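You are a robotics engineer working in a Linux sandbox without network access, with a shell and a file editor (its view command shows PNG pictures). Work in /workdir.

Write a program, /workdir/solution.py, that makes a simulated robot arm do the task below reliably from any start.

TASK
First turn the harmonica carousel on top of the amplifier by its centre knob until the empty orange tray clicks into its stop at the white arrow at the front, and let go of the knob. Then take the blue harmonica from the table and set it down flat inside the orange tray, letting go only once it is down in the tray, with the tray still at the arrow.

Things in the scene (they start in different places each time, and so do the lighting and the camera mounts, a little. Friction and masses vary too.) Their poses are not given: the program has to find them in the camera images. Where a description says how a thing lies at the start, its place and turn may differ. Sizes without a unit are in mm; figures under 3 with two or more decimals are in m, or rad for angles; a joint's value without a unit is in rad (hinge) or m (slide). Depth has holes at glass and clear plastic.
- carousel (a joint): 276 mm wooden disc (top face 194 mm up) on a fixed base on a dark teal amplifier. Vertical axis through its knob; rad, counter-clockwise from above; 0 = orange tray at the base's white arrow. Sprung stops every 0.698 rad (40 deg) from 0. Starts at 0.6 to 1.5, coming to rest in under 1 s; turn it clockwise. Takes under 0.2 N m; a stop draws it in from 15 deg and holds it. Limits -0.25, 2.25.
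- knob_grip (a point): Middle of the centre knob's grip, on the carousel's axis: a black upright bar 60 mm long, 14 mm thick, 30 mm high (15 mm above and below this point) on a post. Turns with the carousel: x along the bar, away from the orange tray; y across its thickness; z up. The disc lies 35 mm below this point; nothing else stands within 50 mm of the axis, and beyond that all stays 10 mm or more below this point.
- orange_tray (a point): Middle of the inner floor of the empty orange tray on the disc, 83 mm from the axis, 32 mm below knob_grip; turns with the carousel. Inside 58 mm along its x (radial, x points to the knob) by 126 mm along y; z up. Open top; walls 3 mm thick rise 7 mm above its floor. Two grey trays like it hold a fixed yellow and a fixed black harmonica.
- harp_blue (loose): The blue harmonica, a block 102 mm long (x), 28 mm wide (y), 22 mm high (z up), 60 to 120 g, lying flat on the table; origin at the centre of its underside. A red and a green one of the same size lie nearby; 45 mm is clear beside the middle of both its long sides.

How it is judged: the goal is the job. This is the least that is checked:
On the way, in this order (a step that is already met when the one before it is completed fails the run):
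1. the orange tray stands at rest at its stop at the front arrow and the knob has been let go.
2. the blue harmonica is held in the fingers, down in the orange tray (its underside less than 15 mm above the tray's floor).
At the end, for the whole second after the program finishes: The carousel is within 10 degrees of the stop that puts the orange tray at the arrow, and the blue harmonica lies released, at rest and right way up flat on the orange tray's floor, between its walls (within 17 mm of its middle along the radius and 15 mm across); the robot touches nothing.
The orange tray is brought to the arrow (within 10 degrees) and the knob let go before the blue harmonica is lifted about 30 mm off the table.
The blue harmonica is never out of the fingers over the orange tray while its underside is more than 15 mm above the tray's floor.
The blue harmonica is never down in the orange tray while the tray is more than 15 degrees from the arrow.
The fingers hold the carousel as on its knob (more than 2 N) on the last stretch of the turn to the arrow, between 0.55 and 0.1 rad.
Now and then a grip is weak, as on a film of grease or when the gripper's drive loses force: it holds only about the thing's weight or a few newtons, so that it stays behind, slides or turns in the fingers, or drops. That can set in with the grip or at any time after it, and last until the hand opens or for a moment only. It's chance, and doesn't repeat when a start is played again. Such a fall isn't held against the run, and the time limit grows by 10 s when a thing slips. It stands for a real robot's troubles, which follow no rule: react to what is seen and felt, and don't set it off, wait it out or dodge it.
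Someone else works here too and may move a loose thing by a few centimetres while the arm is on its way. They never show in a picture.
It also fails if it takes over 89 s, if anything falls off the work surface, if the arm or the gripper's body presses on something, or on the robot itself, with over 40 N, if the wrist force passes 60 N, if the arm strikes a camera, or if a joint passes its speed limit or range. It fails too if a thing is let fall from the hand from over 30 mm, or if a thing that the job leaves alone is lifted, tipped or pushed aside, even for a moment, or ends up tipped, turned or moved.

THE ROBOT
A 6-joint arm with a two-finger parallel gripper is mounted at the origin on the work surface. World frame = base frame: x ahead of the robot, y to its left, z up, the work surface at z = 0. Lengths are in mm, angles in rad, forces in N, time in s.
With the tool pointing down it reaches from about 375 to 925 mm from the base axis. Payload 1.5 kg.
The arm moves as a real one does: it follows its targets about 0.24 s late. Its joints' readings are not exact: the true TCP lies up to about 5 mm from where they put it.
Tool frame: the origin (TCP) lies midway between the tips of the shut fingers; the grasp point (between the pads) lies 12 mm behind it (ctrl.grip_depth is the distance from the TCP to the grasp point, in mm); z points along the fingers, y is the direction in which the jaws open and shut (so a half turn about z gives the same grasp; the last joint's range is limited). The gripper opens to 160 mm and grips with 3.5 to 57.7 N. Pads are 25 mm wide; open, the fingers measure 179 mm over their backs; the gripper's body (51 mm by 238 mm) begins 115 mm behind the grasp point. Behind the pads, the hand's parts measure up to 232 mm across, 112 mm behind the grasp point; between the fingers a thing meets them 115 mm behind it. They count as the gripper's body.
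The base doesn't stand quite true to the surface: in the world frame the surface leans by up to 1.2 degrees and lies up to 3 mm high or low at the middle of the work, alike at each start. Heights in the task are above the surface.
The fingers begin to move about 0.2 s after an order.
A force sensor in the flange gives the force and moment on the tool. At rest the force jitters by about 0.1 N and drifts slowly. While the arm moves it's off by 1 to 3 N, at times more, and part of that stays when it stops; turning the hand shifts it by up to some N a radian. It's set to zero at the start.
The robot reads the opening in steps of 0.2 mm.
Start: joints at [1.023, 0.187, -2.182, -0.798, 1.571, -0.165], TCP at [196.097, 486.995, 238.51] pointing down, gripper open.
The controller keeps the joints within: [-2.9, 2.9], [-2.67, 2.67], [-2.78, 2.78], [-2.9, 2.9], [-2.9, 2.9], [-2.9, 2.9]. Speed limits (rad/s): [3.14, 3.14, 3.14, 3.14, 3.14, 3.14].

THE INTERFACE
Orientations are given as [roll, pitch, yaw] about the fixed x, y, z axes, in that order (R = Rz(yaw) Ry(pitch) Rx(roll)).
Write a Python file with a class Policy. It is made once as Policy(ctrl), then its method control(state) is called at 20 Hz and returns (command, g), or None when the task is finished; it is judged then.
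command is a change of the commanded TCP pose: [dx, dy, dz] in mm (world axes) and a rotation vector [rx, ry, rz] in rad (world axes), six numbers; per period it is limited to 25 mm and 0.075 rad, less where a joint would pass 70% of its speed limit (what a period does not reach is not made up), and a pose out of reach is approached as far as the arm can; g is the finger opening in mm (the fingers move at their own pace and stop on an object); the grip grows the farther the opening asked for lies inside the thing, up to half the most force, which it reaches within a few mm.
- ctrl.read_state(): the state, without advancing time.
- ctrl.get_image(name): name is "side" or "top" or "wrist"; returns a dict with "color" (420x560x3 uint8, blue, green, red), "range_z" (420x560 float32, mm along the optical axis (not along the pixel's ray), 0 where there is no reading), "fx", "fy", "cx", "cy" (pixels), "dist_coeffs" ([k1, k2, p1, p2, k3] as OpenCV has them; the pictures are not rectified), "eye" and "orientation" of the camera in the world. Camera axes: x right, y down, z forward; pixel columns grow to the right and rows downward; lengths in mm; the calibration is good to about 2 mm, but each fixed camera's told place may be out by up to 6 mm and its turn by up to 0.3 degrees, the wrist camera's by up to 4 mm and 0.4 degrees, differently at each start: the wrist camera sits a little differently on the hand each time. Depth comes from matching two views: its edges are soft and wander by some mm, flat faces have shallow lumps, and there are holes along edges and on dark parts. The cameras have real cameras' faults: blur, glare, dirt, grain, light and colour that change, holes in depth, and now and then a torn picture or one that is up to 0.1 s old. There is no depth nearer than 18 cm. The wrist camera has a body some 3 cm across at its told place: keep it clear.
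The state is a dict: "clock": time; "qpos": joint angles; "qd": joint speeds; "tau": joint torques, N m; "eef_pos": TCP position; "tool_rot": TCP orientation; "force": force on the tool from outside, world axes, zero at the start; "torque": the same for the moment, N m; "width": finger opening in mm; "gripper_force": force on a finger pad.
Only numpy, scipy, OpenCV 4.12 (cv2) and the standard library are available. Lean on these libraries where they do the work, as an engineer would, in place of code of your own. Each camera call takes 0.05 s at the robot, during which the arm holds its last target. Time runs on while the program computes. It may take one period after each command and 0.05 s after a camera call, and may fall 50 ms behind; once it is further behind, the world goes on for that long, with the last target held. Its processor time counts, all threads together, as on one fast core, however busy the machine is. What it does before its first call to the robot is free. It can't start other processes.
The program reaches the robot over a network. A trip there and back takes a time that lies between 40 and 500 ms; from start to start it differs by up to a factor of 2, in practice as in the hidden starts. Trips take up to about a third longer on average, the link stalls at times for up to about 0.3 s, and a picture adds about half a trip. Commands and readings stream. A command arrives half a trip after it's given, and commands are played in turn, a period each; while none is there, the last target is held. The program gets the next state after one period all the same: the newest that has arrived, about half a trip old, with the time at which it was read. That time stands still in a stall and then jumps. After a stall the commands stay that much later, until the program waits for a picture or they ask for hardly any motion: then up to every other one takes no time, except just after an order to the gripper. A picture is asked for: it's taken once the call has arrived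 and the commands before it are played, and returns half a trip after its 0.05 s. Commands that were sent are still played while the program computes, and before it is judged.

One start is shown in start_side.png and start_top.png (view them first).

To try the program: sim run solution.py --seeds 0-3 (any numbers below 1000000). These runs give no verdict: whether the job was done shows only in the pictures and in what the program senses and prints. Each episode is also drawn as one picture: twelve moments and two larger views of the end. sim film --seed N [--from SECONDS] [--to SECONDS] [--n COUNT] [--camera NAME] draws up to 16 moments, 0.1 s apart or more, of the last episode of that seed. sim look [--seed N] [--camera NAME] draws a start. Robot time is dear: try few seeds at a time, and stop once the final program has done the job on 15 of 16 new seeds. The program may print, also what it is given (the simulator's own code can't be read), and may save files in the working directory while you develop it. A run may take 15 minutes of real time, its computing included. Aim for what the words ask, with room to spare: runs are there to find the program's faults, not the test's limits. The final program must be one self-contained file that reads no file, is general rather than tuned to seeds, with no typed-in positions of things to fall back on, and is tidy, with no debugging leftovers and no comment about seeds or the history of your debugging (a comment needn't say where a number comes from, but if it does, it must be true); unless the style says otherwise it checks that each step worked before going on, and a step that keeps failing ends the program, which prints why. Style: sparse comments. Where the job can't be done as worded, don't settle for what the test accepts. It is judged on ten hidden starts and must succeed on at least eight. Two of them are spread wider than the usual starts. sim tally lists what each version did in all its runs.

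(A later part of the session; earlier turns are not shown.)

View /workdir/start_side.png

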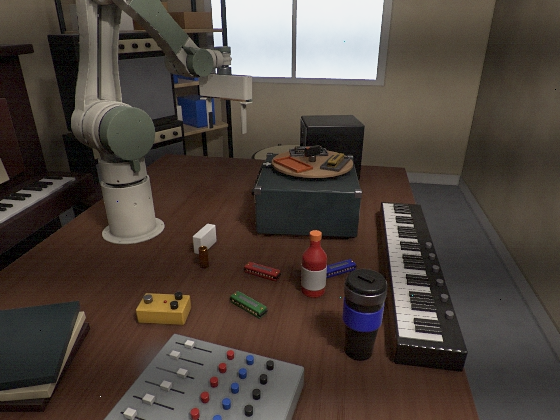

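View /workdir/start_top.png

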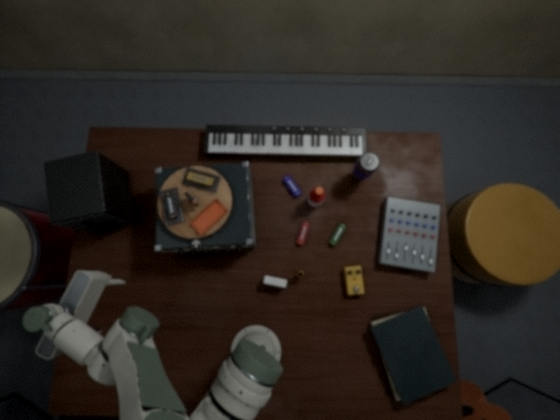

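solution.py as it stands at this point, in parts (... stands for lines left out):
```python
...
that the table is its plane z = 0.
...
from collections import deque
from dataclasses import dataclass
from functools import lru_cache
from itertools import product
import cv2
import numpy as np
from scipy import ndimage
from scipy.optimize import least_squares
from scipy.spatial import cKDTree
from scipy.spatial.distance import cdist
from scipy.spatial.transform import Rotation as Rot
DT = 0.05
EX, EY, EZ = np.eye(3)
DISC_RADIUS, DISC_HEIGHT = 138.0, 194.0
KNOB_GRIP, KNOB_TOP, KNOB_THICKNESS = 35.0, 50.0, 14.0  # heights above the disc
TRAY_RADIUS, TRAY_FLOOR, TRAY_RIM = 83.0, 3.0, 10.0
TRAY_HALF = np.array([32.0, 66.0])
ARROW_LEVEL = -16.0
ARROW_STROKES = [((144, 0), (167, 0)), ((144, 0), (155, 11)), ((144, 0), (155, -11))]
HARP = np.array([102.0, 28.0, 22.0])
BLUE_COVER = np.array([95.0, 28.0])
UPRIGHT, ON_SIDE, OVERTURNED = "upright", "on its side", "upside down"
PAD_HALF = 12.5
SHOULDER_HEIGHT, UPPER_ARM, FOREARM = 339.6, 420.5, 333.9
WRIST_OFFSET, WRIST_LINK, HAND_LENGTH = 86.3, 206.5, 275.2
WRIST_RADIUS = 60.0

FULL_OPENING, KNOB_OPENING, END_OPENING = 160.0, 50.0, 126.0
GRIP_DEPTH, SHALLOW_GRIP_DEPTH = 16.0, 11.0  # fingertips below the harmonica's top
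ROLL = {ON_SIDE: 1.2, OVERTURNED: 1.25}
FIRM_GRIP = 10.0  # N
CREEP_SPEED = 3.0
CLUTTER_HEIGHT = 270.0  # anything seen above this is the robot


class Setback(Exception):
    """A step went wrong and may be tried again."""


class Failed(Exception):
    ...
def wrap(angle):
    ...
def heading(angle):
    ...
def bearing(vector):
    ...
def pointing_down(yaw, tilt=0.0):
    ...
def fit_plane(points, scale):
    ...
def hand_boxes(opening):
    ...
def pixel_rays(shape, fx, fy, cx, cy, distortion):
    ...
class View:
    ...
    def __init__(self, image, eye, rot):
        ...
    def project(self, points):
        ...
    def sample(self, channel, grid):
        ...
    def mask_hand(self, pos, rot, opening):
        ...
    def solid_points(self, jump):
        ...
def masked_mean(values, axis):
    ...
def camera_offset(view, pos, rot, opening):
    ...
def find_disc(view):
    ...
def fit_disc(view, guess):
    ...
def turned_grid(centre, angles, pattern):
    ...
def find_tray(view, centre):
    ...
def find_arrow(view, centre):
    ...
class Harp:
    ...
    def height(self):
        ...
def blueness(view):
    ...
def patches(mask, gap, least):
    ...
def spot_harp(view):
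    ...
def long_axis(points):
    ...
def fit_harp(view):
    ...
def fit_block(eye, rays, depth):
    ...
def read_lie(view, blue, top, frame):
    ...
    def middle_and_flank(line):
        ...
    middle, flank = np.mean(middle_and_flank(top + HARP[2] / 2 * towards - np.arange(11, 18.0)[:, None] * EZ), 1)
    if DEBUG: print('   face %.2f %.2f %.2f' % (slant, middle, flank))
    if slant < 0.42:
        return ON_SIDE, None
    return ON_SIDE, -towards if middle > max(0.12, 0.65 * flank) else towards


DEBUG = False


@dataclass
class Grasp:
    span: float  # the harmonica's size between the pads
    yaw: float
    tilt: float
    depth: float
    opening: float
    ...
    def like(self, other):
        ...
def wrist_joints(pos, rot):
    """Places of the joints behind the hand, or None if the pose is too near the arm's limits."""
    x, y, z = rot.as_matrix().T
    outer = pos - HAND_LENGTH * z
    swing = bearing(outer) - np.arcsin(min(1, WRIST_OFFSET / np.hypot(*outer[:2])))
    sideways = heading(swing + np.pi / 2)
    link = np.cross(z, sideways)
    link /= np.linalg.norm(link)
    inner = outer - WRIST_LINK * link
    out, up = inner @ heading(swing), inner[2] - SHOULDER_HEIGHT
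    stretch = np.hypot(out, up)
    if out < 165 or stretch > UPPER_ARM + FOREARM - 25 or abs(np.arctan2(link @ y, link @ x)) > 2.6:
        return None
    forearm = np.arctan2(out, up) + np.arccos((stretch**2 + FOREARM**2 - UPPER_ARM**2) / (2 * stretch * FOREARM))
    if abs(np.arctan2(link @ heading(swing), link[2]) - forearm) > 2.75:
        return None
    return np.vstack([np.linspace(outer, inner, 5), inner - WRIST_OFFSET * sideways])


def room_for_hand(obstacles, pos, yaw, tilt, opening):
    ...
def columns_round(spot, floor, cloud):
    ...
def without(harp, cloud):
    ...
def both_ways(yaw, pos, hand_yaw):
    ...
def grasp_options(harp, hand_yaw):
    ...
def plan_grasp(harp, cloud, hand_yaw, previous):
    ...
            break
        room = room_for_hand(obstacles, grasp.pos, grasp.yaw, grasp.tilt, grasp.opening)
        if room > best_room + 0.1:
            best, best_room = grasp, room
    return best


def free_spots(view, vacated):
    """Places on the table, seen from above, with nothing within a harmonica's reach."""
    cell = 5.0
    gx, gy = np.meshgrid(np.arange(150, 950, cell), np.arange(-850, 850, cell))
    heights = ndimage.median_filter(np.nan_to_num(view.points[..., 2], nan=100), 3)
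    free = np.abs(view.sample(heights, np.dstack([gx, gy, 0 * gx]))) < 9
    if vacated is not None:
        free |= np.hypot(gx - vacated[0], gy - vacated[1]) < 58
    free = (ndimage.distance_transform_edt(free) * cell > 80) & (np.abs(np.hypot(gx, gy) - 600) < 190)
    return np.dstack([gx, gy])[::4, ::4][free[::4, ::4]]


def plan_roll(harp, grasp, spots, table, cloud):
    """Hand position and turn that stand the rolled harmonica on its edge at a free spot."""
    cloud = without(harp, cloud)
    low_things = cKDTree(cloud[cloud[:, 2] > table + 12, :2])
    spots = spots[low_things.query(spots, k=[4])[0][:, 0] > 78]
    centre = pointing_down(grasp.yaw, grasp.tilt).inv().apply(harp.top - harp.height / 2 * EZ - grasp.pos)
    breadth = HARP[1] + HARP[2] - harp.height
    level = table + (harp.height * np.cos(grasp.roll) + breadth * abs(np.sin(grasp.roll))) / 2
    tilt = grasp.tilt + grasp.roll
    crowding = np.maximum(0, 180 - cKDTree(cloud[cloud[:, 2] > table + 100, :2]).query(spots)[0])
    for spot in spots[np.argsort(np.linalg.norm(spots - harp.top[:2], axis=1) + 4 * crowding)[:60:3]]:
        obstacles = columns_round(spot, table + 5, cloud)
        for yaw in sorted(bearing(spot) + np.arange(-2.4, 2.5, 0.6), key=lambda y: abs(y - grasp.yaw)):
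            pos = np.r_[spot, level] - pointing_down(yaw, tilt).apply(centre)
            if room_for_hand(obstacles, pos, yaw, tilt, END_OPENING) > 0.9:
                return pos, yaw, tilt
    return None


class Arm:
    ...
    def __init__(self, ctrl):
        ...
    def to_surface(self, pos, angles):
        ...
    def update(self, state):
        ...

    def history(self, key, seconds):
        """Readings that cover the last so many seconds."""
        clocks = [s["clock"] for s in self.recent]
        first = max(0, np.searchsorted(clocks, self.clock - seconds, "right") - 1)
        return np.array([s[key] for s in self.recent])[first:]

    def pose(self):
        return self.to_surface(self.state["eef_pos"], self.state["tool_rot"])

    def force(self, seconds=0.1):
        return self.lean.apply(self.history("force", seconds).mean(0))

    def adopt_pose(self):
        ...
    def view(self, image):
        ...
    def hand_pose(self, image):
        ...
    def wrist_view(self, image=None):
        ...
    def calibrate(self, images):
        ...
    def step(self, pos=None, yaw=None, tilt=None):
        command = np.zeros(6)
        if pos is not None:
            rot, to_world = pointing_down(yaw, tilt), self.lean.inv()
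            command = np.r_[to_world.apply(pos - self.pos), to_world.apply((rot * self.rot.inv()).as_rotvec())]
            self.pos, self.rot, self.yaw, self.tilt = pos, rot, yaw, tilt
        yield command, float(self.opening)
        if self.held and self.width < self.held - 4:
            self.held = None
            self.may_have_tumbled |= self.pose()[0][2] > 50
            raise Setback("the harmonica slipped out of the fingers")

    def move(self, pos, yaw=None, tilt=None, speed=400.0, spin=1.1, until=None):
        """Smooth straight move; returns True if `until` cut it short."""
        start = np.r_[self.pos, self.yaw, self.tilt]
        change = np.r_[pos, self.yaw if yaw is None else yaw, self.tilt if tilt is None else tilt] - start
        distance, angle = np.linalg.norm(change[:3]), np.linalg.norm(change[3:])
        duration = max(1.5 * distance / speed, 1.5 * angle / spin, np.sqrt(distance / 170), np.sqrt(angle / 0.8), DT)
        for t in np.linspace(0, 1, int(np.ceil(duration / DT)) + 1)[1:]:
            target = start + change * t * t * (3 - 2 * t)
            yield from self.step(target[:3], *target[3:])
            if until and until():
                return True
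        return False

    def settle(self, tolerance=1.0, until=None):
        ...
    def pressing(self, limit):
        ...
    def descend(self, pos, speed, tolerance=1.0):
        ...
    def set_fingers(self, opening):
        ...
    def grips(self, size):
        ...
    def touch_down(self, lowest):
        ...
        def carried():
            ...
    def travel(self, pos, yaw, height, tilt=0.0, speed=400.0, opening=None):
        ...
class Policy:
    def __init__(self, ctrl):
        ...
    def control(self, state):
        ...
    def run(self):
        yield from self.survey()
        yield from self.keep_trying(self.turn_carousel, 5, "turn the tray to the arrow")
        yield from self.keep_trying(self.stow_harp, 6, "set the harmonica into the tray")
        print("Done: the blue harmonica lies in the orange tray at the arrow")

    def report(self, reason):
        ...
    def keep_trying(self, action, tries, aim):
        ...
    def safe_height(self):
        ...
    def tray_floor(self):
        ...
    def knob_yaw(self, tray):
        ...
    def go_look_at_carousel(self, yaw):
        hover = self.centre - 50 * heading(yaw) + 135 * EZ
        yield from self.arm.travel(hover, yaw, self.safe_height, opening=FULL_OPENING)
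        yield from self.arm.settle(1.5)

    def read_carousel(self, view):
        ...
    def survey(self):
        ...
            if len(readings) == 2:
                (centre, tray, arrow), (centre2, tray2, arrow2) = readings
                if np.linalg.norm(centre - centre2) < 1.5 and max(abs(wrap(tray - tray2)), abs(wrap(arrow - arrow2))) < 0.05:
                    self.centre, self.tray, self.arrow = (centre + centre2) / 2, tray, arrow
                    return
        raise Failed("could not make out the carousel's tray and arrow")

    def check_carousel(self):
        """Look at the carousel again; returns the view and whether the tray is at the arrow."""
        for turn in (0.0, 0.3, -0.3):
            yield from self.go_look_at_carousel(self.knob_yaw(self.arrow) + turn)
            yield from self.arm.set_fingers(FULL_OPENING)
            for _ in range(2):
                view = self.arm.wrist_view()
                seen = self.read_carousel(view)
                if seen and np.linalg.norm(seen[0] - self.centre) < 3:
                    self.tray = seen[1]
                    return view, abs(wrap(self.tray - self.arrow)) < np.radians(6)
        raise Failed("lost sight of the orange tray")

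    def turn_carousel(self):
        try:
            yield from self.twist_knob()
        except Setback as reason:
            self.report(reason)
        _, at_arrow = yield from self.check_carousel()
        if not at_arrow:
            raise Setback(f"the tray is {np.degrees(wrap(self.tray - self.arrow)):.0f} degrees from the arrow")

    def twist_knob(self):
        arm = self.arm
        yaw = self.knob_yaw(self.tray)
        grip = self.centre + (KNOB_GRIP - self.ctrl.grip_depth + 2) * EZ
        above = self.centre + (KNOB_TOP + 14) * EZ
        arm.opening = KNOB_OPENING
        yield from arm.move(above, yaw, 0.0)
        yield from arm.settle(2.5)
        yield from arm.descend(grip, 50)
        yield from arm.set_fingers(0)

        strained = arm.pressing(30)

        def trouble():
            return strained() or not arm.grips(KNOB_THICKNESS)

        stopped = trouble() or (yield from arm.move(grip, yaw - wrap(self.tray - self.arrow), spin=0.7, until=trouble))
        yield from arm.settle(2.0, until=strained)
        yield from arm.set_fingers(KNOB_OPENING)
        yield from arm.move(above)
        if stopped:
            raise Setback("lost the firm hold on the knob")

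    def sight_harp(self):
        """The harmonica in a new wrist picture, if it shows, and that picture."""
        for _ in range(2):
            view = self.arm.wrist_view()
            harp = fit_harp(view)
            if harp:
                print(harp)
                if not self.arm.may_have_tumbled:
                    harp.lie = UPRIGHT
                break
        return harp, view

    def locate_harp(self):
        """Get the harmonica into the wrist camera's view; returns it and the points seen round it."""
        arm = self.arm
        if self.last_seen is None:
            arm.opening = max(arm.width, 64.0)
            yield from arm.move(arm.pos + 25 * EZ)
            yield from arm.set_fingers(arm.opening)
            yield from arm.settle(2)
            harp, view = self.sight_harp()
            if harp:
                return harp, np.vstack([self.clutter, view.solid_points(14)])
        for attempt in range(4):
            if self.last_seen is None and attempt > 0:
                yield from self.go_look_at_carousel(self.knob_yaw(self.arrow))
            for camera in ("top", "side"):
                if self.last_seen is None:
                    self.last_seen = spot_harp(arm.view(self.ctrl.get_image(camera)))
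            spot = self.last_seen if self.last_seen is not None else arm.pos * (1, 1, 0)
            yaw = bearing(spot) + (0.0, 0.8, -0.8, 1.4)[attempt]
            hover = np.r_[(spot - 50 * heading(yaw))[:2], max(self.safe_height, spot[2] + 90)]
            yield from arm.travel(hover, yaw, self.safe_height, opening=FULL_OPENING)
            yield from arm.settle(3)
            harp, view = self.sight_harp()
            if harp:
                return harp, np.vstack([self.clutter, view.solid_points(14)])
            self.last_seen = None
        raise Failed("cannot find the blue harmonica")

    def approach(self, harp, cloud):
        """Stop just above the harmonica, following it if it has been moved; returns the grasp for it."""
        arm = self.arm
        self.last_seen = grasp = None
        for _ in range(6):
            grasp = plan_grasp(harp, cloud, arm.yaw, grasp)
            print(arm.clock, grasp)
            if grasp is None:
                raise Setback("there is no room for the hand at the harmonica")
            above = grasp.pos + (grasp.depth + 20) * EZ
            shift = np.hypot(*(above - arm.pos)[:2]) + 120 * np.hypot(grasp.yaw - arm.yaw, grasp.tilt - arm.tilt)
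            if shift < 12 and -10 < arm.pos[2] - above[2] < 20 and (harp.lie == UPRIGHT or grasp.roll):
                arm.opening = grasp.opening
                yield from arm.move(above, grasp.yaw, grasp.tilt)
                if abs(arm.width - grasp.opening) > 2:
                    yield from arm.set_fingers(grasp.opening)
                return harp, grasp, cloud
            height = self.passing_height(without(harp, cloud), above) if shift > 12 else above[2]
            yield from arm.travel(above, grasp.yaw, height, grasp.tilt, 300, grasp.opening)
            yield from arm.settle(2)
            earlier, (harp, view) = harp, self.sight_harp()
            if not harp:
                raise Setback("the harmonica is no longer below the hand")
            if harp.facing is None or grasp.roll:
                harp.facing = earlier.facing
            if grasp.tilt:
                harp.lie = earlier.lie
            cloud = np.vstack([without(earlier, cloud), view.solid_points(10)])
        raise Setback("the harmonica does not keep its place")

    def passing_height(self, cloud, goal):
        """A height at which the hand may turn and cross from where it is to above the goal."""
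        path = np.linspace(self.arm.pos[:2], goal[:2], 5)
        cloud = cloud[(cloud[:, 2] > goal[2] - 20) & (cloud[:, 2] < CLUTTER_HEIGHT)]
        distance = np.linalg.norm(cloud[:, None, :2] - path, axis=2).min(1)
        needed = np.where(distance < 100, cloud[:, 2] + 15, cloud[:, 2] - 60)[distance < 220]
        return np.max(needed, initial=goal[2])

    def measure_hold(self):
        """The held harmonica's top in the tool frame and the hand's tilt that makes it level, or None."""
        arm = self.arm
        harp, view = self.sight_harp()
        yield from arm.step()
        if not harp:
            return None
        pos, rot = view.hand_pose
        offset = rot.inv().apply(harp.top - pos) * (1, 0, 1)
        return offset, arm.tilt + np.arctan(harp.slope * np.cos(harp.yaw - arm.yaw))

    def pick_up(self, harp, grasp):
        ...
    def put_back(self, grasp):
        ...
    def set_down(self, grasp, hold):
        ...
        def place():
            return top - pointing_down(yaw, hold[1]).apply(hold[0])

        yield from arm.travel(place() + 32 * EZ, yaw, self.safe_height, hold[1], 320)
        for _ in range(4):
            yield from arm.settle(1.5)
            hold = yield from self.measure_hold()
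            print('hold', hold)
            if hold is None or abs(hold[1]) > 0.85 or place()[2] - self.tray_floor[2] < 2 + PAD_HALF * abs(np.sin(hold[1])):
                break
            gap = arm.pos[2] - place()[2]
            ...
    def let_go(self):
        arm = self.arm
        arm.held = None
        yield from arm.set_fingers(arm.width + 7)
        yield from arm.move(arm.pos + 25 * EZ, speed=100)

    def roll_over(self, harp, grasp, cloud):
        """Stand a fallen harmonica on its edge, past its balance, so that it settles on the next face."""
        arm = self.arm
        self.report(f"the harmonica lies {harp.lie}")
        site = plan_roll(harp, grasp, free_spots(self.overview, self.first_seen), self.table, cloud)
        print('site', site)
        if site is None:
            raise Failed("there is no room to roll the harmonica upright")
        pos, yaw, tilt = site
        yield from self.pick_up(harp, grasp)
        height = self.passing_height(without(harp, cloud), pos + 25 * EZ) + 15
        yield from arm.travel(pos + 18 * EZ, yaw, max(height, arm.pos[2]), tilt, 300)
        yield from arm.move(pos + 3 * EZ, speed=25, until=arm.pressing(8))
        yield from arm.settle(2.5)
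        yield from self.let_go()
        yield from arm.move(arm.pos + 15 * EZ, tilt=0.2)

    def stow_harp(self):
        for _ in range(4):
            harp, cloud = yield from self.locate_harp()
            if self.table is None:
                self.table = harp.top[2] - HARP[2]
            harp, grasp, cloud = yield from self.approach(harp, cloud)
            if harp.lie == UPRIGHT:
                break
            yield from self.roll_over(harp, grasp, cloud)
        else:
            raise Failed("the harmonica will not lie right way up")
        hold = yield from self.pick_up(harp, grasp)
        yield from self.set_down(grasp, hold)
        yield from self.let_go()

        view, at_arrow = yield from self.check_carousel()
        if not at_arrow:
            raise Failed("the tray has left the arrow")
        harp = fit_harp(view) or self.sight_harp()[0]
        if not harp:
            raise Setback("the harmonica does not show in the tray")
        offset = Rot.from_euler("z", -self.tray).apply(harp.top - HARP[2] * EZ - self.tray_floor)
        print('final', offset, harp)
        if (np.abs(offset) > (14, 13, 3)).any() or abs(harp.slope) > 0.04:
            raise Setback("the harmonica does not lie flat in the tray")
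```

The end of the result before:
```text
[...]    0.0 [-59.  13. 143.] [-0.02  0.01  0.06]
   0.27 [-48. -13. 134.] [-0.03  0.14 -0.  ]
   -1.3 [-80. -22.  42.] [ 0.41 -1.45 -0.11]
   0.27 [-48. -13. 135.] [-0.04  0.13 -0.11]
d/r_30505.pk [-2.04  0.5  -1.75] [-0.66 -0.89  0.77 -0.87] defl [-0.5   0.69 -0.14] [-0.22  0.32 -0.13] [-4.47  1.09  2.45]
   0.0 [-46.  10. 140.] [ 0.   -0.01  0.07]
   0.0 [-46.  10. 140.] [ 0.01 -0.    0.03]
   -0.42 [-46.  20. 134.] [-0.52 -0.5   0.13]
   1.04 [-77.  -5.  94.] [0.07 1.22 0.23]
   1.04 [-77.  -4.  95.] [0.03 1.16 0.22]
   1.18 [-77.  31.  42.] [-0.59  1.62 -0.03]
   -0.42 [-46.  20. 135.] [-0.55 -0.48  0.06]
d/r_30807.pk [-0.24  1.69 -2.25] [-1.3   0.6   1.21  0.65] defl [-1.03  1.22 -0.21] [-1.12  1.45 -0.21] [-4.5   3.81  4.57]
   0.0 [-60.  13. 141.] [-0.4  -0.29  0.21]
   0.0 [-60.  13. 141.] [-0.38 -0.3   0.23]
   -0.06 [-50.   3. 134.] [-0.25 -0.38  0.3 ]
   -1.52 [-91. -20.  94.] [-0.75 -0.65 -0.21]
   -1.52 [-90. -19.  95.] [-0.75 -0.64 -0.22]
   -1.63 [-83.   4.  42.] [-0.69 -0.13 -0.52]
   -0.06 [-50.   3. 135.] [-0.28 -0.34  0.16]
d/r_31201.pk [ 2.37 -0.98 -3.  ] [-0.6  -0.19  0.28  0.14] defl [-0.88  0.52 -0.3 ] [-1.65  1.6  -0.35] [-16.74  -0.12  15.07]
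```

```bash
cd /workdir; python3 - <<'E'
import re
s=open('part1.py').read()+open('part2.py').read()
s=s.replace("\n\nDEBUG = False\n","")
s=re.sub(r"\n *if DEBUG:.*","",s)
s=re.sub(r"\n *print\((harp\)|arm.clock, grasp|'hold'|'touch'|'site'|'final').*","",s)
def rep(a,b):
    global s
    assert s.count(a)==1,(s.count(a),a)
    s=s.replace(a,b)
rep("if out < 165 or stretch > UPPER_ARM + FOREARM - 25 or abs(np.arctan2(link @ y, link @ x)) > 2.6:\n        return None\n",
    "if out < 162 or inner[2] < WRIST_RADIUS + 40 or stretch > UPPER_ARM + FOREARM - 25:\n        return None\n")
rep("    if abs(np.arctan2(link @ heading(swing), link[2]) - forearm) > 2.75:\n",
    "    fourth, sixth = np.arctan2(link @ heading(swing), link[2]) - forearm, np.arctan2(link @ y, link @ x)\n    if abs(fourth) > 2.75 or abs(sixth) > 2.6:\n")
rep("self.width < self.held - 4","self.width < self.held - 9")
rep('''    def move(self, pos, yaw=None, tilt=None, speed=400.0, spin=1.1, until=None):
        """Smooth straight move; returns True if `until` cut it short."""''','''    def move(self, pos, yaw=None, tilt=None, speed=400.0, spin=1.1, until=None, free_force=None):
        """Smooth straight move; returns True if `until` cut it short.

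        Given the force read with the hand free, the path gives way to whatever else pushes on it.
        """''')
rep('''            target = start + change''','''            if free_force is not None:
                start[:3] += GIVE * DT * (self.force() - free_force)
            target = start + change''')
rep("CREEP_SPEED = 3.0\n","CREEP_SPEED = 3.0  # mm/s\nGIVE = 0.07  # mm/s per N\n")
rep('''        yield from arm.set_fingers(0)

        strained = arm.pressing(30)
''','''        free_force, strained = arm.force(0.2), arm.pressing(35)
        yield from arm.set_fingers(0)
''')
rep('''        stopped = trouble() or (yield from arm.move(grip, yaw - wrap(self.tray - self.arrow), spin=0.7, until=trouble))
''','''        stopped = trouble() or (yield from arm.move(arm.pose()[0], yaw - wrap(self.tray - self.arrow), spin=0.7,
                                                    until=trouble, free_force=free_force))
''')
rep("yield from self.arm.travel(hover, yaw, self.safe_height, opening=FULL_OPENING)","yield from self.arm.travel(hover, yaw, hover[2], opening=FULL_OPENING)")
rep('''            arm.opening = max(arm.width, 64.0)
            yield from arm.move(arm.pos + 25 * EZ)
            yield from arm.set_fingers(arm.opening)
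''','''            yield from arm.move(arm.pos + 30 * EZ)
            yield from arm.set_fingers(max(arm.opening, 64.0))
''')
rep('''            hover = np.r_[(spot - 50 * heading(yaw))[:2], max(self.safe_height, spot[2] + 90)]
''','''            hover = spot - 50 * heading(yaw)
            hover = np.clip(np.hypot(*hover[:2]), 400, 820) * heading(bearing(hover))
            hover[2] = max(self.safe_height, spot[2] + 90)
''')
a=s.index("    def passing_height"); b=s.index("    def measure_hold")
s=s[:a]+s[b:]
rep('''def free_spots(''','''def passing_height(cloud, floor, start, goal):
    """The least height at which the hand can cross and turn between two (x, y, z, yaw, tilt), or None."""
    obstacles = columns_round((start + goal) / 2, floor, cloud)
    for height in np.arange(goal[2], CLUTTER_HEIGHT + 60, 40):
        if all(room_for_hand(obstacles, np.r_[x, y, height - 18], yaw, tilt, opening) > 0.9
               for opening in (END_OPENING, 50.0) for x, y, _, yaw, tilt in np.linspace(start, goal, 6)):
            return height
    return None


def free_spots(''')
rep('''    """Hand position and turn that stand the rolled harmonica on its edge at a free spot."""''','''    """Hand pose that stands the rolled harmonica on its edge at a free spot, and the height to cross at."""''')
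rep('''                return pos, yaw, tilt
''','''                height = passing_height(cloud, table + 5, np.r_[grasp.pos, grasp.yaw, grasp.tilt],
                                        np.r_[pos + 45 * EZ, yaw, tilt])
                if height is not None:
                    return pos, yaw, tilt, height + 15
''')
rep('''        pos, yaw, tilt = site
''','''        pos, yaw, tilt, height = site
''')
rep('''        height = self.passing_height(without(harp, cloud), pos + 25 * EZ) + 15
''','')
rep('''            height = self.passing_height(without(harp, cloud), above) if shift > 12 else above[2]
''','''            height = above[2]
            if shift > 12:
                height = passing_height(without(harp, cloud), harp.top[2] - 12, arm.target,
                                        np.r_[above, grasp.yaw, grasp.tilt]) or self.safe_height + 20
''')
rep('''    def pose(self):''','''    @property
    def target(self):
        return np.r_[self.pos, self.yaw, self.tilt]

    def pose(self):''')
rep("start = np.r_[self.pos, self.yaw, self.tilt]","start = self.target")
rep('''            if hold is None or abs(hold[1]) > 0.85 or place()[2] - self.tray_floor[2] < 2 + PAD_HALF * abs(np.sin(hold[1])):
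                break
''','''            if hold is None or abs(hold[1]) > 0.8 or wrist_joints(place(), pointing_down(yaw, hold[1])) is None:
                break
            if place()[2] - PAD_HALF * abs(np.sin(hold[1])) < self.tray_floor[2] + 1:
                break
''')
rep("arm.width + 7","arm.width + 6")
rep('''        if (np.abs(offset) > (14, 13, 3)).any() or abs(harp.slope) > 0.04:
            raise Setback("the harmonica does not lie flat in the tray")
''','''        if (np.abs(offset) > (14, 13, 3)).any() or abs(harp.slope) > 0.04 or harp.lie != UPRIGHT:
            raise Setback("the harmonica does not lie flat and right way up in the tray")
        self.report(f"done, the tray is {abs(np.degrees(wrap(self.tray - self.arrow))):.1f} degrees from the arrow "
                    f"and the harmonica {np.hypot(*offset[:2]):.1f} mm from its middle")
''')
rep('''        print("Done: the blue harmonica lies in the orange tray at the arrow")
''','')
rep('''        view, at_arrow = yield from self.check_carousel()
        if not at_arrow:
            raise Failed("the tray has left the arrow")
        harp = fit_harp(view) or self.sight_harp()[0]
''','''        if not (yield from self.tray_at_arrow()):
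            raise Failed("the tray has left the arrow")
        harp, _ = self.sight_harp()
''')
rep('''        _, at_arrow = yield from self.check_carousel()
        if not at_arrow:
''','''        if not (yield from self.tray_at_arrow()):
''')
rep('''    def check_carousel(self):
        """Look at the carousel again; returns the view and whether the tray is at the arrow."""''','''    def tray_at_arrow(self):
        """Rise and look at the carousel again."""''')
rep('''                view = self.arm.wrist_view()
                seen = self.read_carousel(view)
''','''                seen = self.read_carousel(self.arm.wrist_view())
''')
rep("return view, abs(wrap","return abs(wrap")
open('solution.py','w').write(s)
E
cat > b.sh <<'E'
cd /workdir; cat solution.py devtail.py > dev.py; cat dev.py droptail.py > drop.py
E
sh b.sh; mkdir -p old; mv part1.py part2.py old/; sed -n '/^def fit_block/,$p' solution.py
```

```text
def fit_block(eye, rays, depth):
    """Middle and axes of the top of a block of the harmonica's size that fills these rays, or None."""
    seen = depth > 0
    if seen.sum() < 300:
        return None
    points = eye + rays * depth[:, None]
    middle, axis = np.median(points[seen], 0), long_axis(points[seen])
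    along = (points - middle) @ axis
    face = seen
    for _ in range(3):
        slope, _, level = fit_plane(np.c_[along, 0 * along, points[:, 2]][face], 1.0)
        rise = points[:, 2] - level - slope * along
        face = seen & (np.abs(rise - np.percentile(rise[seen], 85)) < 3.5)
        if face.sum() < 0.25 * seen.sum():
            return None
    if abs(slope) > 1.2 or np.percentile(rise[seen], 8) < -36:
        return None
    middle[2], normal = level, EZ - slope * axis

    # Side faces stretch the outline towards the camera, soft depth edges stretch the points away from it.
    outline = eye + rays * ((middle - eye) @ normal / (rays @ normal))[:, None]
    points[~seen] = outline[~seen]
    axis = long_axis(outline[face | ~seen])
    slope = -normal @ axis
    frame = np.array([(axis + slope * EZ) / np.hypot(1, slope), np.cross(EZ, axis)])
    lows, highs = np.percentile((np.array([outline, points]) - middle) @ frame.T, [1.5, 98.5], axis=1)
    low, high = lows.max(0), highs.min(0)
    size, camera = high - low, frame @ (eye - middle)
    if not (85 < size[0] < 114 and 16 < size[1] < 38):
        return None
    # Too near for depth, a side face still counts; then the far edge is the one to trust.
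    excess = np.maximum(size - BLUE_COVER, 0) * np.sign(camera) * (np.abs(camera) > size / 2)
    return middle + (low + high - excess) / 2 @ frame, frame


def read_lie(view, blue, top, frame):
    """The top has a short bare plate, each side a bare comb of full length; the underside is all blue."""
    along = np.arange(-39, 40.0)

    def middle_and_flank(line):
        grid = line[:, None] + along[:, None] * frame[0]
        values = cv2.remap(blue, view.project(grid), None, cv2.INTER_LINEAR)
        return values[:, np.abs(along) < 22].mean(1), np.maximum(values[:, :8].mean(1), values[:, -8:].mean(1))

    middle, flank = middle_and_flank(top + np.arange(-9, 10.0)[:, None] * frame[1])
    bare = (middle < 0.5 * middle.max())[3:-3]
    if (bare & (flank > 0.65 * middle.max())[3:-3]).sum() >= 5:
        return UPRIGHT, None
    if bare.sum() < 3:
        return OVERTURNED, None

    offset = (view.eye - top) @ frame[1]
    towards, slant = frame[1] * np.copysign(1, offset), abs(offset) / (view.eye - top)[2]
    middle, flank = np.mean(middle_and_flank(top + HARP[2] / 2 * towards - np.arange(11, 18.0)[:, None] * EZ), 1)
    if slant < 0.42:
        return ON_SIDE, None
    return ON_SIDE, -towards if middle > max(0.12, 0.65 * flank) else towards


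@dataclass
class Grasp:
    span: float  # the harmonica's size between the pads
    yaw: float
    tilt: float
    depth: float
    opening: float
    roll: float = 0.0  # change of tilt that rolls the harmonica towards upright
    pos: np.ndarray = None

    def like(self, other):
        return (other is not None and abs(self.yaw - other.yaw) < 0.6
                and (self.span, self.tilt, self.roll) == (other.span, other.tilt, other.roll))


def wrist_joints(pos, rot):
    """Places of the joints behind the hand, or None if the pose is too near the arm's limits."""
    x, y, z = rot.as_matrix().T
    outer = pos - HAND_LENGTH * z
    swing = bearing(outer) - np.arcsin(min(1, WRIST_OFFSET / np.hypot(*outer[:2])))
    sideways = heading(swing + np.pi / 2)
    link = np.cross(z, sideways)
    link /= np.linalg.norm(link)
    inner = outer - WRIST_LINK * link
    out, up = inner @ heading(swing), inner[2] - SHOULDER_HEIGHT
    stretch = np.hypot(out, up)
    if out < 162 or inner[2] < WRIST_RADIUS + 40 or stretch > UPPER_ARM + FOREARM - 25:
        return None
    forearm = np.arctan2(out, up) + np.arccos((stretch**2 + FOREARM**2 - UPPER_ARM**2) / (2 * stretch * FOREARM))
    fourth, sixth = np.arctan2(link @ heading(swing), link[2]) - forearm, np.arctan2(link @ y, link @ x)
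    if abs(fourth) > 2.75 or abs(sixth) > 2.6:
        return None
    return np.vstack([np.linspace(outer, inner, 5), inner - WRIST_OFFSET * sideways])


def room_for_hand(obstacles, pos, yaw, tilt, opening):
    """Clearance of fingers, hand and wrist as a share of what each should have (1 at most)."""
    rot = pointing_down(yaw, tilt)
    joints = wrist_joints(pos, rot)
    if joints is None:
        return -np.inf
    if len(obstacles) < 4:
        return 1.0
    local = ((obstacles - pos) @ rot.as_matrix()).astype(np.float32)
    gaps = [cdist(obstacles, joints).min(1) - WRIST_RADIUS]
    for low, high in hand_boxes(opening).astype(np.float32):
        outside = np.maximum(low - local, local - high)
        gaps.append(np.linalg.norm(np.maximum(outside, 0), axis=1) + np.minimum(outside.max(1), 0))
    shares = np.array(gaps) / np.array([18] + [3] * 6 + [18] * 3)[:, None]
    return min(np.partition(shares.min(0), 3)[3], 1.0)


def columns_round(spot, floor, cloud):
    """What stands above the floor level round a spot, as solid columns."""
    offset = cloud - (*spot[:2], 0)
    offset = offset[(np.hypot(*offset[:, :2].T) < 398) & (offset[:, 2] > floor + 4.5) & (offset[:, 2] < CLUTTER_HEIGHT)]
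    tops = np.full((201, 201), -1000.0)
    np.maximum.at(tops, tuple(np.rint(offset[:, :2] / 4).astype(int).T + 100), offset[:, 2])
    filled = ndimage.grey_closing(tops, 3)
    outline = tops > ndimage.grey_erosion(filled, 3) + 12
    inside = np.indices(tops.shape).sum(0) % 2 == 0
    columns = []
    for drop in range(0, 260, 20):
        i, j = np.nonzero((tops - drop > floor) & (outline | (inside & (drop == 0))))
        columns.append(np.c_[4 * (i - 100), 4 * (j - 100), tops[i, j] - drop])
    return np.vstack(columns) + (*spot[:2], 0)


def without(harp, cloud):
    offset = np.abs(Rot.from_euler("z", -harp.yaw).apply(cloud - harp.top))
    return cloud[(offset > (HARP[0] / 2 + 6, HARP[1] / 2 + 6, 32)).any(1) | (cloud[:, 2] > harp.top[2] + 12 + 50 * abs(harp.slope))]


def both_ways(yaw, pos, hand_yaw):
    """The two hand turns that give the same grasp, the nearer one first."""
    yaws = bearing(pos) + wrap(np.array([yaw, yaw + np.pi]) - bearing(pos))
    return sorted(yaws, key=lambda y: abs(y - hand_yaw))


def grasp_options(harp, hand_yaw):
    """Grasps in order of preference: across the sides or the ends, with the hand upright or leaning."""
    side_yaws = both_ways(harp.yaw, harp.top, hand_yaw)
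    end_yaws = both_ways(harp.yaw + np.pi / 2, harp.top, hand_yaw)
    if harp.lie == UPRIGHT:
        sides = HARP[1], side_yaws, (GRIP_DEPTH, SHALLOW_GRIP_DEPTH), (76, 60, 46)
        ends = HARP[0], end_yaws, (SHALLOW_GRIP_DEPTH,), (END_OPENING,)
        for (span, yaws, depths, openings), lean in [(sides, 0), (sides, 0.3), (ends, 0), (sides, 0.55), (ends, 0.45)]:
            for depth, yaw, tilt, opening in product(depths, yaws, {lean, -lean}, openings):
                yield Grasp(span, yaw, tilt, depth, opening)
    elif harp.lie == ON_SIDE and harp.facing is None:
        for tilt, yaw in product((0.35, 0.15), end_yaws):
            yield Grasp(HARP[0], yaw, tilt, 0.0, END_OPENING)  # only to look at its side
    else:
        for lean, yaw, way, depth in product((0.6, 0.35, 0.0), end_yaws, (1, -1), (harp.height - 7, 12)):
            if harp.lie == OVERTURNED or way * (harp.facing @ heading(yaw)) < 0:
                yield Grasp(HARP[0], yaw, -way * lean, depth, END_OPENING, way * min(lean + 1.0, ROLL[harp.lie]))


def plan_grasp(harp, cloud, hand_yaw, previous):
    """The plainest grasp that has room, or else the one with the most; keeps to an earlier choice."""
    obstacles = columns_round(harp.top, harp.top[2] - harp.height, without(harp, cloud))
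    best, best_room = None, 0.1
    for grasp in sorted(grasp_options(harp, hand_yaw), key=lambda g: not g.like(previous)):
        lean = np.sin(grasp.tilt)
        grasp.pos = harp.top - (grasp.depth - PAD_HALF * abs(lean)) * EZ - 7 * lean * heading(grasp.yaw)
        if best_room > 0.85 or (best_room > 0.5 and best.like(previous) and not grasp.like(previous)):
            break
        room = room_for_hand(obstacles, grasp.pos, grasp.yaw, grasp.tilt, grasp.opening)
        if room > best_room + 0.1:
            best, best_room = grasp, room
    return best


def passing_height(cloud, floor, start, goal):
    """The least height at which the hand can cross and turn between two (x, y, z, yaw, tilt), or None."""
    obstacles = columns_round((start + goal) / 2, floor, cloud)
    for height in np.arange(goal[2], CLUTTER_HEIGHT + 60, 40):
        if all(room_for_hand(obstacles, np.r_[x, y, height - 18], yaw, tilt, opening) > 0.9
               for opening in (END_OPENING, 50.0) for x, y, _, yaw, tilt in np.linspace(start, goal, 6)):
            return height
    return None


def free_spots(view, vacated):
    """Places on the table, seen from above, with nothing within a harmonica's reach."""
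    cell = 5.0
    gx, gy = np.meshgrid(np.arange(150, 950, cell), np.arange(-850, 850, cell))
    heights = ndimage.median_filter(np.nan_to_num(view.points[..., 2], nan=100), 3)
    free = np.abs(view.sample(heights, np.dstack([gx, gy, 0 * gx]))) < 9
    if vacated is not None:
        free |= np.hypot(gx - vacated[0], gy - vacated[1]) < 58
    free = (ndimage.distance_transform_edt(free) * cell > 80) & (np.abs(np.hypot(gx, gy) - 600) < 190)
    return np.dstack([gx, gy])[::4, ::4][free[::4, ::4]]


def plan_roll(harp, grasp, spots, table, cloud):
    """Hand pose that stands the rolled harmonica on its edge at a free spot, and the height to cross at."""
    cloud = without(harp, cloud)
    low_things = cKDTree(cloud[cloud[:, 2] > table + 12, :2])
    spots = spots[low_things.query(spots, k=[4])[0][:, 0] > 78]
    centre = pointing_down(grasp.yaw, grasp.tilt).inv().apply(harp.top - harp.height / 2 * EZ - grasp.pos)
    breadth = HARP[1] + HARP[2] - harp.height
    level = table + (harp.height * np.cos(grasp.roll) + breadth * abs(np.sin(grasp.roll))) / 2
    tilt = grasp.tilt + grasp.roll
    crowding = np.maximum(0, 180 - cKDTree(cloud[cloud[:, 2] > table + 100, :2]).query(spots)[0])
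    for spot in spots[np.argsort(np.linalg.norm(spots - harp.top[:2], axis=1) + 4 * crowding)[:60:3]]:
        obstacles = columns_round(spot, table + 5, cloud)
        for yaw in sorted(bearing(spot) + np.arange(-2.4, 2.5, 0.6), key=lambda y: abs(y - grasp.yaw)):
            pos = np.r_[spot, level] - pointing_down(yaw, tilt).apply(centre)
            if room_for_hand(obstacles, pos, yaw, tilt, END_OPENING) > 0.9:
                height = passing_height(cloud, table + 5, np.r_[grasp.pos, grasp.yaw, grasp.tilt],
                                        np.r_[pos + 45 * EZ, yaw, tilt])
                if height is not None:
                    return pos, yaw, tilt, height + 15
    return None


class Arm:
    """Motion and sensing in the surface frame. Methods that take time are generators of commands."""

    def __init__(self, ctrl):
        self.ctrl = ctrl
        self.lean, self.origin = Rot.identity(), np.zeros(3)
        self.camera_error = np.zeros(3)
        self.recent = deque(maxlen=60)
        self.update(ctrl.read_state())
        self.opening = self.width
        self.held, self.may_have_tumbled = None, False
        self.overview = ctrl.get_image("top")
        points = self.view(self.overview).solid_points(25)
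        a, b, c = fit_plane(points[(np.abs(points[:, 2]) < 30) & (np.hypot(*points[:, :2].T) < 900)], 2.0)
        self.lean, self.origin = Rot.align_vectors([EZ], [[-a, -b, 1]])[0], c * EZ

        image = ctrl.get_image("wrist")
        self.update(ctrl.read_state())
        self.adopt_pose()
        eye, rot = self.to_surface(image["eye"], image["orientation"])
        self.mount = self.rot.inv().apply(eye - self.pos), self.rot.inv() * rot
        self.first_wrist_image = image

    def to_surface(self, pos, angles):
        return self.lean.apply(pos - self.origin), self.lean * Rot.from_euler("xyz", angles)

    def update(self, state):
        self.state = state
        self.clock, self.width = state["clock"], state["width"]
        if not self.recent or self.clock > self.recent[-1]["clock"]:
            self.recent.append(state)

    def history(self, key, seconds):
        """Readings that cover the last so many seconds."""
        clocks = [s["clock"] for s in self.recent]
        first = max(0, np.searchsorted(clocks, self.clock - seconds, "right") - 1)
        return np.array([s[key] for s in self.recent])[first:]

    @property
    def target(self):
        return np.r_[self.pos, self.yaw, self.tilt]

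    def pose(self):
        return self.to_surface(self.state["eef_pos"], self.state["tool_rot"])

    def force(self, seconds=0.1):
        return self.lean.apply(self.history("force", seconds).mean(0))

    def adopt_pose(self):
        self.pos, self.rot = self.pose()
        _, self.tilt, yaw = self.rot.as_euler("xyz")
        self.yaw = bearing(self.pos) + wrap(yaw - bearing(self.pos))

    def view(self, image):
        return View(image, *self.to_surface(image["eye"], image["orientation"]))

    def hand_pose(self, image):
        eye, rot = self.to_surface(image["eye"], image["orientation"])
        rot = rot * self.mount[1].inv()
        return eye - rot.apply(self.mount[0]), rot

    def wrist_view(self, image=None):
        image = image or self.ctrl.get_image("wrist")
        eye, rot = self.to_surface(image["eye"], image["orientation"])
        hand_pos, hand_rot = self.hand_pose(image)
        view = View(image, eye - hand_rot.apply(self.camera_error), rot)
        view.mask_hand(hand_pos, hand_rot, self.width)
        return view

    def calibrate(self, images):
        offsets = [camera_offset(self.view(i), *self.hand_pose(i), self.width) for i in images]
        offsets = [o for o in offsets if o is not None]
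        if offsets:
            self.camera_error = np.median(offsets, 0)
        return bool(offsets)

    def step(self, pos=None, yaw=None, tilt=None):
        command = np.zeros(6)
        if pos is not None:
            rot, to_world = pointing_down(yaw, tilt), self.lean.inv()
            command = np.r_[to_world.apply(pos - self.pos), to_world.apply((rot * self.rot.inv()).as_rotvec())]
            self.pos, self.rot, self.yaw, self.tilt = pos, rot, yaw, tilt
        yield command, float(self.opening)
        if self.held and self.width < self.held - 9:
            self.held = None
            self.may_have_tumbled |= self.pose()[0][2] > 50
            raise Setback("the harmonica slipped out of the fingers")

    def move(self, pos, yaw=None, tilt=None, speed=400.0, spin=1.1, until=None, free_force=None):
        """Smooth straight move; returns True if `until` cut it short.

        Given the force read with the hand free, the path gives way to whatever else pushes on it.
        """
        start = self.target
< truncated lines 311-386 >
...        yield from self.move(np.r_[self.pos[:2], height], speed=speed)
        self.opening = opening or self.opening
        yield from self.move(np.r_[pos[:2], max(height, pos[2])], yaw, tilt, speed)
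        if pos[2] < height:
            yield from self.move(pos, speed=speed)


class Policy:
    def __init__(self, ctrl):
        cv2.setNumThreads(1)
        self.ctrl = ctrl
        self.arm = Arm(ctrl)
        self.table = None
        self.steps = self.run()

    def control(self, state):
        self.arm.update(state)
        try:
            return next(self.steps, None)
        except Failed as reason:
            print(f"Stopped: {reason}")
            return None

    def run(self):
        yield from self.survey()
        yield from self.keep_trying(self.turn_carousel, 5, "turn the tray to the arrow")
        yield from self.keep_trying(self.stow_harp, 6, "set the harmonica into the tray")

    def report(self, reason):
        print(f"{self.arm.clock:.1f} s: {reason}")

    def keep_trying(self, action, tries, aim):
        for _ in range(tries):
            try:
                return (yield from action())
            except Setback as reason:
                self.report(reason)
        yield from self.arm.move(np.r_[self.arm.pos[:2], max(self.arm.pos[2], self.safe_height)])
        yield from self.arm.settle(3)
        raise Failed(f"could not {aim} in {tries} tries")

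    @property
    def safe_height(self):
        return self.centre[2] + KNOB_TOP + 20

    @property
    def tray_floor(self):
        return self.centre + TRAY_RADIUS * heading(self.tray) + TRAY_FLOOR * EZ

    def knob_yaw(self, tray):
        return bearing(self.centre) + wrap(tray + np.pi - bearing(self.centre))

    def go_look_at_carousel(self, yaw):
        hover = self.centre - 50 * heading(yaw) + 135 * EZ
        yield from self.arm.travel(hover, yaw, hover[2], opening=FULL_OPENING)
        yield from self.arm.settle(1.5)

    def read_carousel(self, view):
        """Centre and tray bearing, or None."""
        centre = fit_disc(view, self.centre)
        tray = None if centre is None else find_tray(view, centre)
        return None if tray is None else (centre, tray)

    def survey(self):
        arm = self.arm
        view = arm.view(arm.overview)
        for _ in range(4):
            self.centre = find_disc(view)
            if self.centre is not None:
                break
            view = arm.view(self.ctrl.get_image("top"))
        else:
            raise Failed("the carousel is not to be seen")
        clutter = view.solid_points(30)
        self.clutter = clutter[clutter[:, 2] > 35]
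        self.last_seen = spot_harp(view)
        self.overview, self.first_seen = view, self.last_seen

        images = [arm.first_wrist_image]
        for yaw in (0.0, 0.7, -0.7, 1.5, -1.5):
            yield from self.go_look_at_carousel(yaw)
            images += [self.ctrl.get_image("wrist") for _ in range(2)]
            if not arm.calibrate(images):
                continue
            readings = []
            for view in map(arm.wrist_view, images[-2:]):
                seen = self.read_carousel(view)
                arrow = seen and find_arrow(view, seen[0])
                if arrow is not None:
                    readings.append((*seen, arrow))
            if len(readings) == 2:
                (centre, tray, arrow), (centre2, tray2, arrow2) = readings
                if np.linalg.norm(centre - centre2) < 1.5 and max(abs(wrap(tray - tray2)), abs(wrap(arrow - arrow2))) < 0.05:
                    self.centre, self.tray, self.arrow = (centre + centre2) / 2, tray, arrow
                    return
        raise Failed("could not make out the carousel's tray and arrow")

    def tray_at_arrow(self):
        """Rise and look at the carousel again."""
        for turn in (0.0, 0.3, -0.3):
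            yield from self.go_look_at_carousel(self.knob_yaw(self.arrow) + turn)
            yield from self.arm.set_fingers(FULL_OPENING)
            for _ in range(2):
                seen = self.read_carousel(self.arm.wrist_view())
                if seen and np.linalg.norm(seen[0] - self.centre) < 3:
                    self.tray = seen[1]
                    return abs(wrap(self.tray - self.arrow)) < np.radians(6)
        raise Failed("lost sight of the orange tray")

    def turn_carousel(self):
        try:
            yield from self.twist_knob()
        except Setback as reason:
            self.report(reason)
        if not (yield from self.tray_at_arrow()):
            raise Setback(f"the tray is {np.degrees(wrap(self.tray - self.arrow)):.0f} degrees from the arrow")

    def twist_knob(self):
        arm = self.arm
        yaw = self.knob_yaw(self.tray)
        grip = self.centre + (KNOB_GRIP - self.ctrl.grip_depth + 2) * EZ
        above = self.centre + (KNOB_TOP + 14) * EZ
        arm.opening = KNOB_OPENING
        yield from arm.move(above, yaw, 0.0)
        yield from arm.settle(2.5)
        yield from arm.descend(grip, 50)
        free_force, strained = arm.force(0.2), arm.pressing(35)
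        yield from arm.set_fingers(0)

        def trouble():
            return strained() or not arm.grips(KNOB_THICKNESS)

        stopped = trouble() or (yield from arm.move(arm.pose()[0], yaw - wrap(self.tray - self.arrow), spin=0.7,
                                                    until=trouble, free_force=free_force))
        yield from arm.settle(2.0, until=strained)
        yield from arm.set_fingers(KNOB_OPENING)
        yield from arm.move(above)
        if stopped:
            raise Setback("lost the firm hold on the knob")

    def sight_harp(self):
        """The harmonica in a new wrist picture, if it shows, and that picture."""
        for _ in range(2):
            view = self.arm.wrist_view()
            harp = fit_harp(view)
            if harp:
                if not self.arm.may_have_tumbled:
                    harp.lie = UPRIGHT
                break
        return harp, view

    def locate_harp(self):
        """Get the harmonica into the wrist camera's view; returns it and the points seen round it."""
        arm = self.arm
        if self.last_seen is None:
            yield from arm.move(arm.pos + 30 * EZ)
            yield from arm.set_fingers(max(arm.opening, 64.0))
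            yield from arm.settle(2)
            harp, view = self.sight_harp()
            if harp:
                return harp, np.vstack([self.clutter, view.solid_points(14)])
        for attempt in range(4):
            if self.last_seen is None and attempt > 0:
                yield from self.go_look_at_carousel(self.knob_yaw(self.arrow))
            for camera in ("top", "side"):
                if self.last_seen is None:
                    self.last_seen = spot_harp(arm.view(self.ctrl.get_image(camera)))
            spot = self.last_seen if self.last_seen is not None else arm.pos * (1, 1, 0)
            yaw = bearing(spot) + (0.0, 0.8, -0.8, 1.4)[attempt]
            hover = spot - 50 * heading(yaw)
            hover = np.clip(np.hypot(*hover[:2]), 400, 820) * heading(bearing(hover))
            hover[2] = max(self.safe_height, spot[2] + 90)
            yield from arm.travel(hover, yaw, self.safe_height, opening=FULL_OPENING)
            yield from arm.settle(3)
            harp, view = self.sight_harp()
            if harp:
                return harp, np.vstack([self.clutter, view.solid_points(14)])
            self.last_seen = None
        raise Failed("cannot find the blue harmonica")

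    def approach(self, harp, cloud):
        """Stop just above the harmonica, following it if it has been moved; returns the grasp for it."""
        arm = self.arm
        self.last_seen = grasp = None
        for _ in range(6):
            grasp = plan_grasp(harp, cloud, arm.yaw, grasp)
            if grasp is None:
                raise Setback("there is no room for the hand at the harmonica")
            above = grasp.pos + (grasp.depth + 20) * EZ
            shift = np.hypot(*(above - arm.pos)[:2]) + 120 * np.hypot(grasp.yaw - arm.yaw, grasp.tilt - arm.tilt)
            if shift < 12 and -10 < arm.pos[2] - above[2] < 20 and (harp.lie == UPRIGHT or grasp.roll):
                arm.opening = grasp.opening
                yield from arm.move(above, grasp.yaw, grasp.tilt)
                if abs(arm.width - grasp.opening) > 2:
                    yield from arm.set_fingers(grasp.opening)
                return harp, grasp, cloud
            height = above[2]
            if shift > 12:
                height = passing_height(without(harp, cloud), harp.top[2] - 12, arm.target,
                                        np.r_[above, grasp.yaw, grasp.tilt]) or self.safe_height + 20
            yield from arm.travel(above, grasp.yaw, height, grasp.tilt, 300, grasp.opening)
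            yield from arm.settle(2)
            earlier, (harp, view) = harp, self.sight_harp()
            if not harp:
                raise Setback("the harmonica is no longer below the hand")
            if harp.facing is None or grasp.roll:
                harp.facing = earlier.facing
            if grasp.tilt:
                harp.lie = earlier.lie
            cloud = np.vstack([without(earlier, cloud), view.solid_points(10)])
        raise Setback("the harmonica does not keep its place")

    def measure_hold(self):
        """The held harmonica's top in the tool frame and the hand's tilt that makes it level, or None."""
        arm = self.arm
        harp, view = self.sight_harp()
        yield from arm.step()
        if not harp:
            return None
        pos, rot = view.hand_pose
        offset = rot.inv().apply(harp.top - pos) * (1, 0, 1)
        return offset, arm.tilt + np.arctan(harp.slope * np.cos(harp.yaw - arm.yaw))

    def pick_up(self, harp, grasp):
        """Grip and lift a little; puts the harmonica back if it does not sit firmly."""
        arm = self.arm
        yield from arm.descend(grasp.pos, 50)
        yield from arm.set_fingers(grasp.span - 14)
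        if not arm.grips(grasp.span):
            reason = f"no firm hold (fingers {arm.width:.0f} mm apart, {arm.state['gripper_force']:.0f} N)"
            yield from arm.set_fingers(grasp.opening)
            raise Setback(reason)
        arm.held = arm.width
        expected = arm.rot.inv().apply(harp.top - arm.pos)
        yield from arm.move(grasp.pos + 22 * EZ, speed=80)
        if grasp.roll:
            return None
        yield from arm.settle(2)
        hold = yield from self.measure_hold()
        if hold and np.linalg.norm((hold[0] - expected) / (12, 12, 5)) < 1 and arm.grips(grasp.span):
            return hold
        yield from self.put_back(grasp)
        raise Setback("the harmonica does not sit firmly in the fingers")

    def put_back(self, grasp):
        arm = self.arm
        if arm.pos[2] > grasp.pos[2] + 60 or np.hypot(*(arm.pos - grasp.pos)[:2]) > 20:
            arm.may_have_tumbled = True
            yield from arm.travel(grasp.pos + 70 * EZ, grasp.yaw, self.safe_height + 20, grasp.tilt, 250)
            yield from arm.settle(3)
        yield from arm.move(grasp.pos + EZ, speed=20, until=arm.pressing(8))
        yield from arm.settle()
        yield from self.let_go()

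    def set_down(self, grasp, hold):
        """Carry the harmonica to the tray and lower it until it rests on the floor."""
        arm = self.arm
        top = self.tray_floor + HARP[2] * EZ
        yaws = both_ways(self.tray + (np.pi / 2 if grasp.span < HARP[0] else 0), top, arm.yaw)
        yaw = min(yaws, key=lambda y: (wrist_joints(top, pointing_down(y, hold[1])) is None, abs(y - bearing(top)) > 2.4))

        def place():
            return top - pointing_down(yaw, hold[1]).apply(hold[0])

        yield from arm.travel(place() + 32 * EZ, yaw, self.safe_height, hold[1], 320)
        for _ in range(4):
            yield from arm.settle(1.5)
            hold = yield from self.measure_hold()
            if hold is None or abs(hold[1]) > 0.8 or wrist_joints(place(), pointing_down(yaw, hold[1])) is None:
                break
            if place()[2] - PAD_HALF * abs(np.sin(hold[1])) < self.tray_floor[2] + 1:
                break
            gap = arm.pos[2] - place()[2]
            if gap < 1.5:
                return
            yield from arm.move(place() + min(gap, 20) * EZ, yaw, hold[1], speed=60, spin=0.6)
            if (yield from arm.move(place() + 2 * EZ, speed=25, until=arm.pressing(7))):
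                yield from arm.move(place() + 25 * EZ)
            elif (yield from arm.touch_down(place()[2] - 4.5)):
                return
        yield from self.put_back(grasp)
        raise Setback("the harmonica has shifted too far in the fingers")

    def let_go(self):
        arm = self.arm
        arm.held = None
        yield from arm.set_fingers(arm.width + 6)
        yield from arm.move(arm.pos + 25 * EZ, speed=100)

    def roll_over(self, harp, grasp, cloud):
        """Stand a fallen harmonica on its edge, past its balance, so that it settles on the next face."""
        arm = self.arm
        self.report(f"the harmonica lies {harp.lie}")
        site = plan_roll(harp, grasp, free_spots(self.overview, self.first_seen), self.table, cloud)
        if site is None:
            raise Failed("there is no room to roll the harmonica upright")
        pos, yaw, tilt, height = site
        yield from self.pick_up(harp, grasp)
        yield from arm.travel(pos + 18 * EZ, yaw, max(height, arm.pos[2]), tilt, 300)
        yield from arm.move(pos + 3 * EZ, speed=25, until=arm.pressing(8))
        yield from arm.settle(2.5)
        yield from self.let_go()
        yield from arm.move(arm.pos + 15 * EZ, tilt=0.2)

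    def stow_harp(self):
        for _ in range(4):
            harp, cloud = yield from self.locate_harp()
            if self.table is None:
                self.table = harp.top[2] - HARP[2]
            harp, grasp, cloud = yield from self.approach(harp, cloud)
            if harp.lie == UPRIGHT:
                break
            yield from self.roll_over(harp, grasp, cloud)
        else:
            raise Failed("the harmonica will not lie right way up")
        hold = yield from self.pick_up(harp, grasp)
        yield from self.set_down(grasp, hold)
        yield from self.let_go()

        if not (yield from self.tray_at_arrow()):
            raise Failed("the tray has left the arrow")
        harp, _ = self.sight_harp()
        if not harp:
            raise Setback("the harmonica does not show in the tray")
        offset = Rot.from_euler("z", -self.tray).apply(harp.top - HARP[2] * EZ - self.tray_floor)
        if (np.abs(offset) > (14, 13, 3)).any() or abs(harp.slope) > 0.04 or harp.lie != UPRIGHT:
            raise Setback("the harmonica does not lie flat and right way up in the tray")
        self.report(f"done, the tray is {abs(np.degrees(wrap(self.tray - self.arrow))):.1f} degrees from the arrow "
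                    f"and the harmonica {np.hypot(*offset[:2]):.1f} mm from its middle")
```

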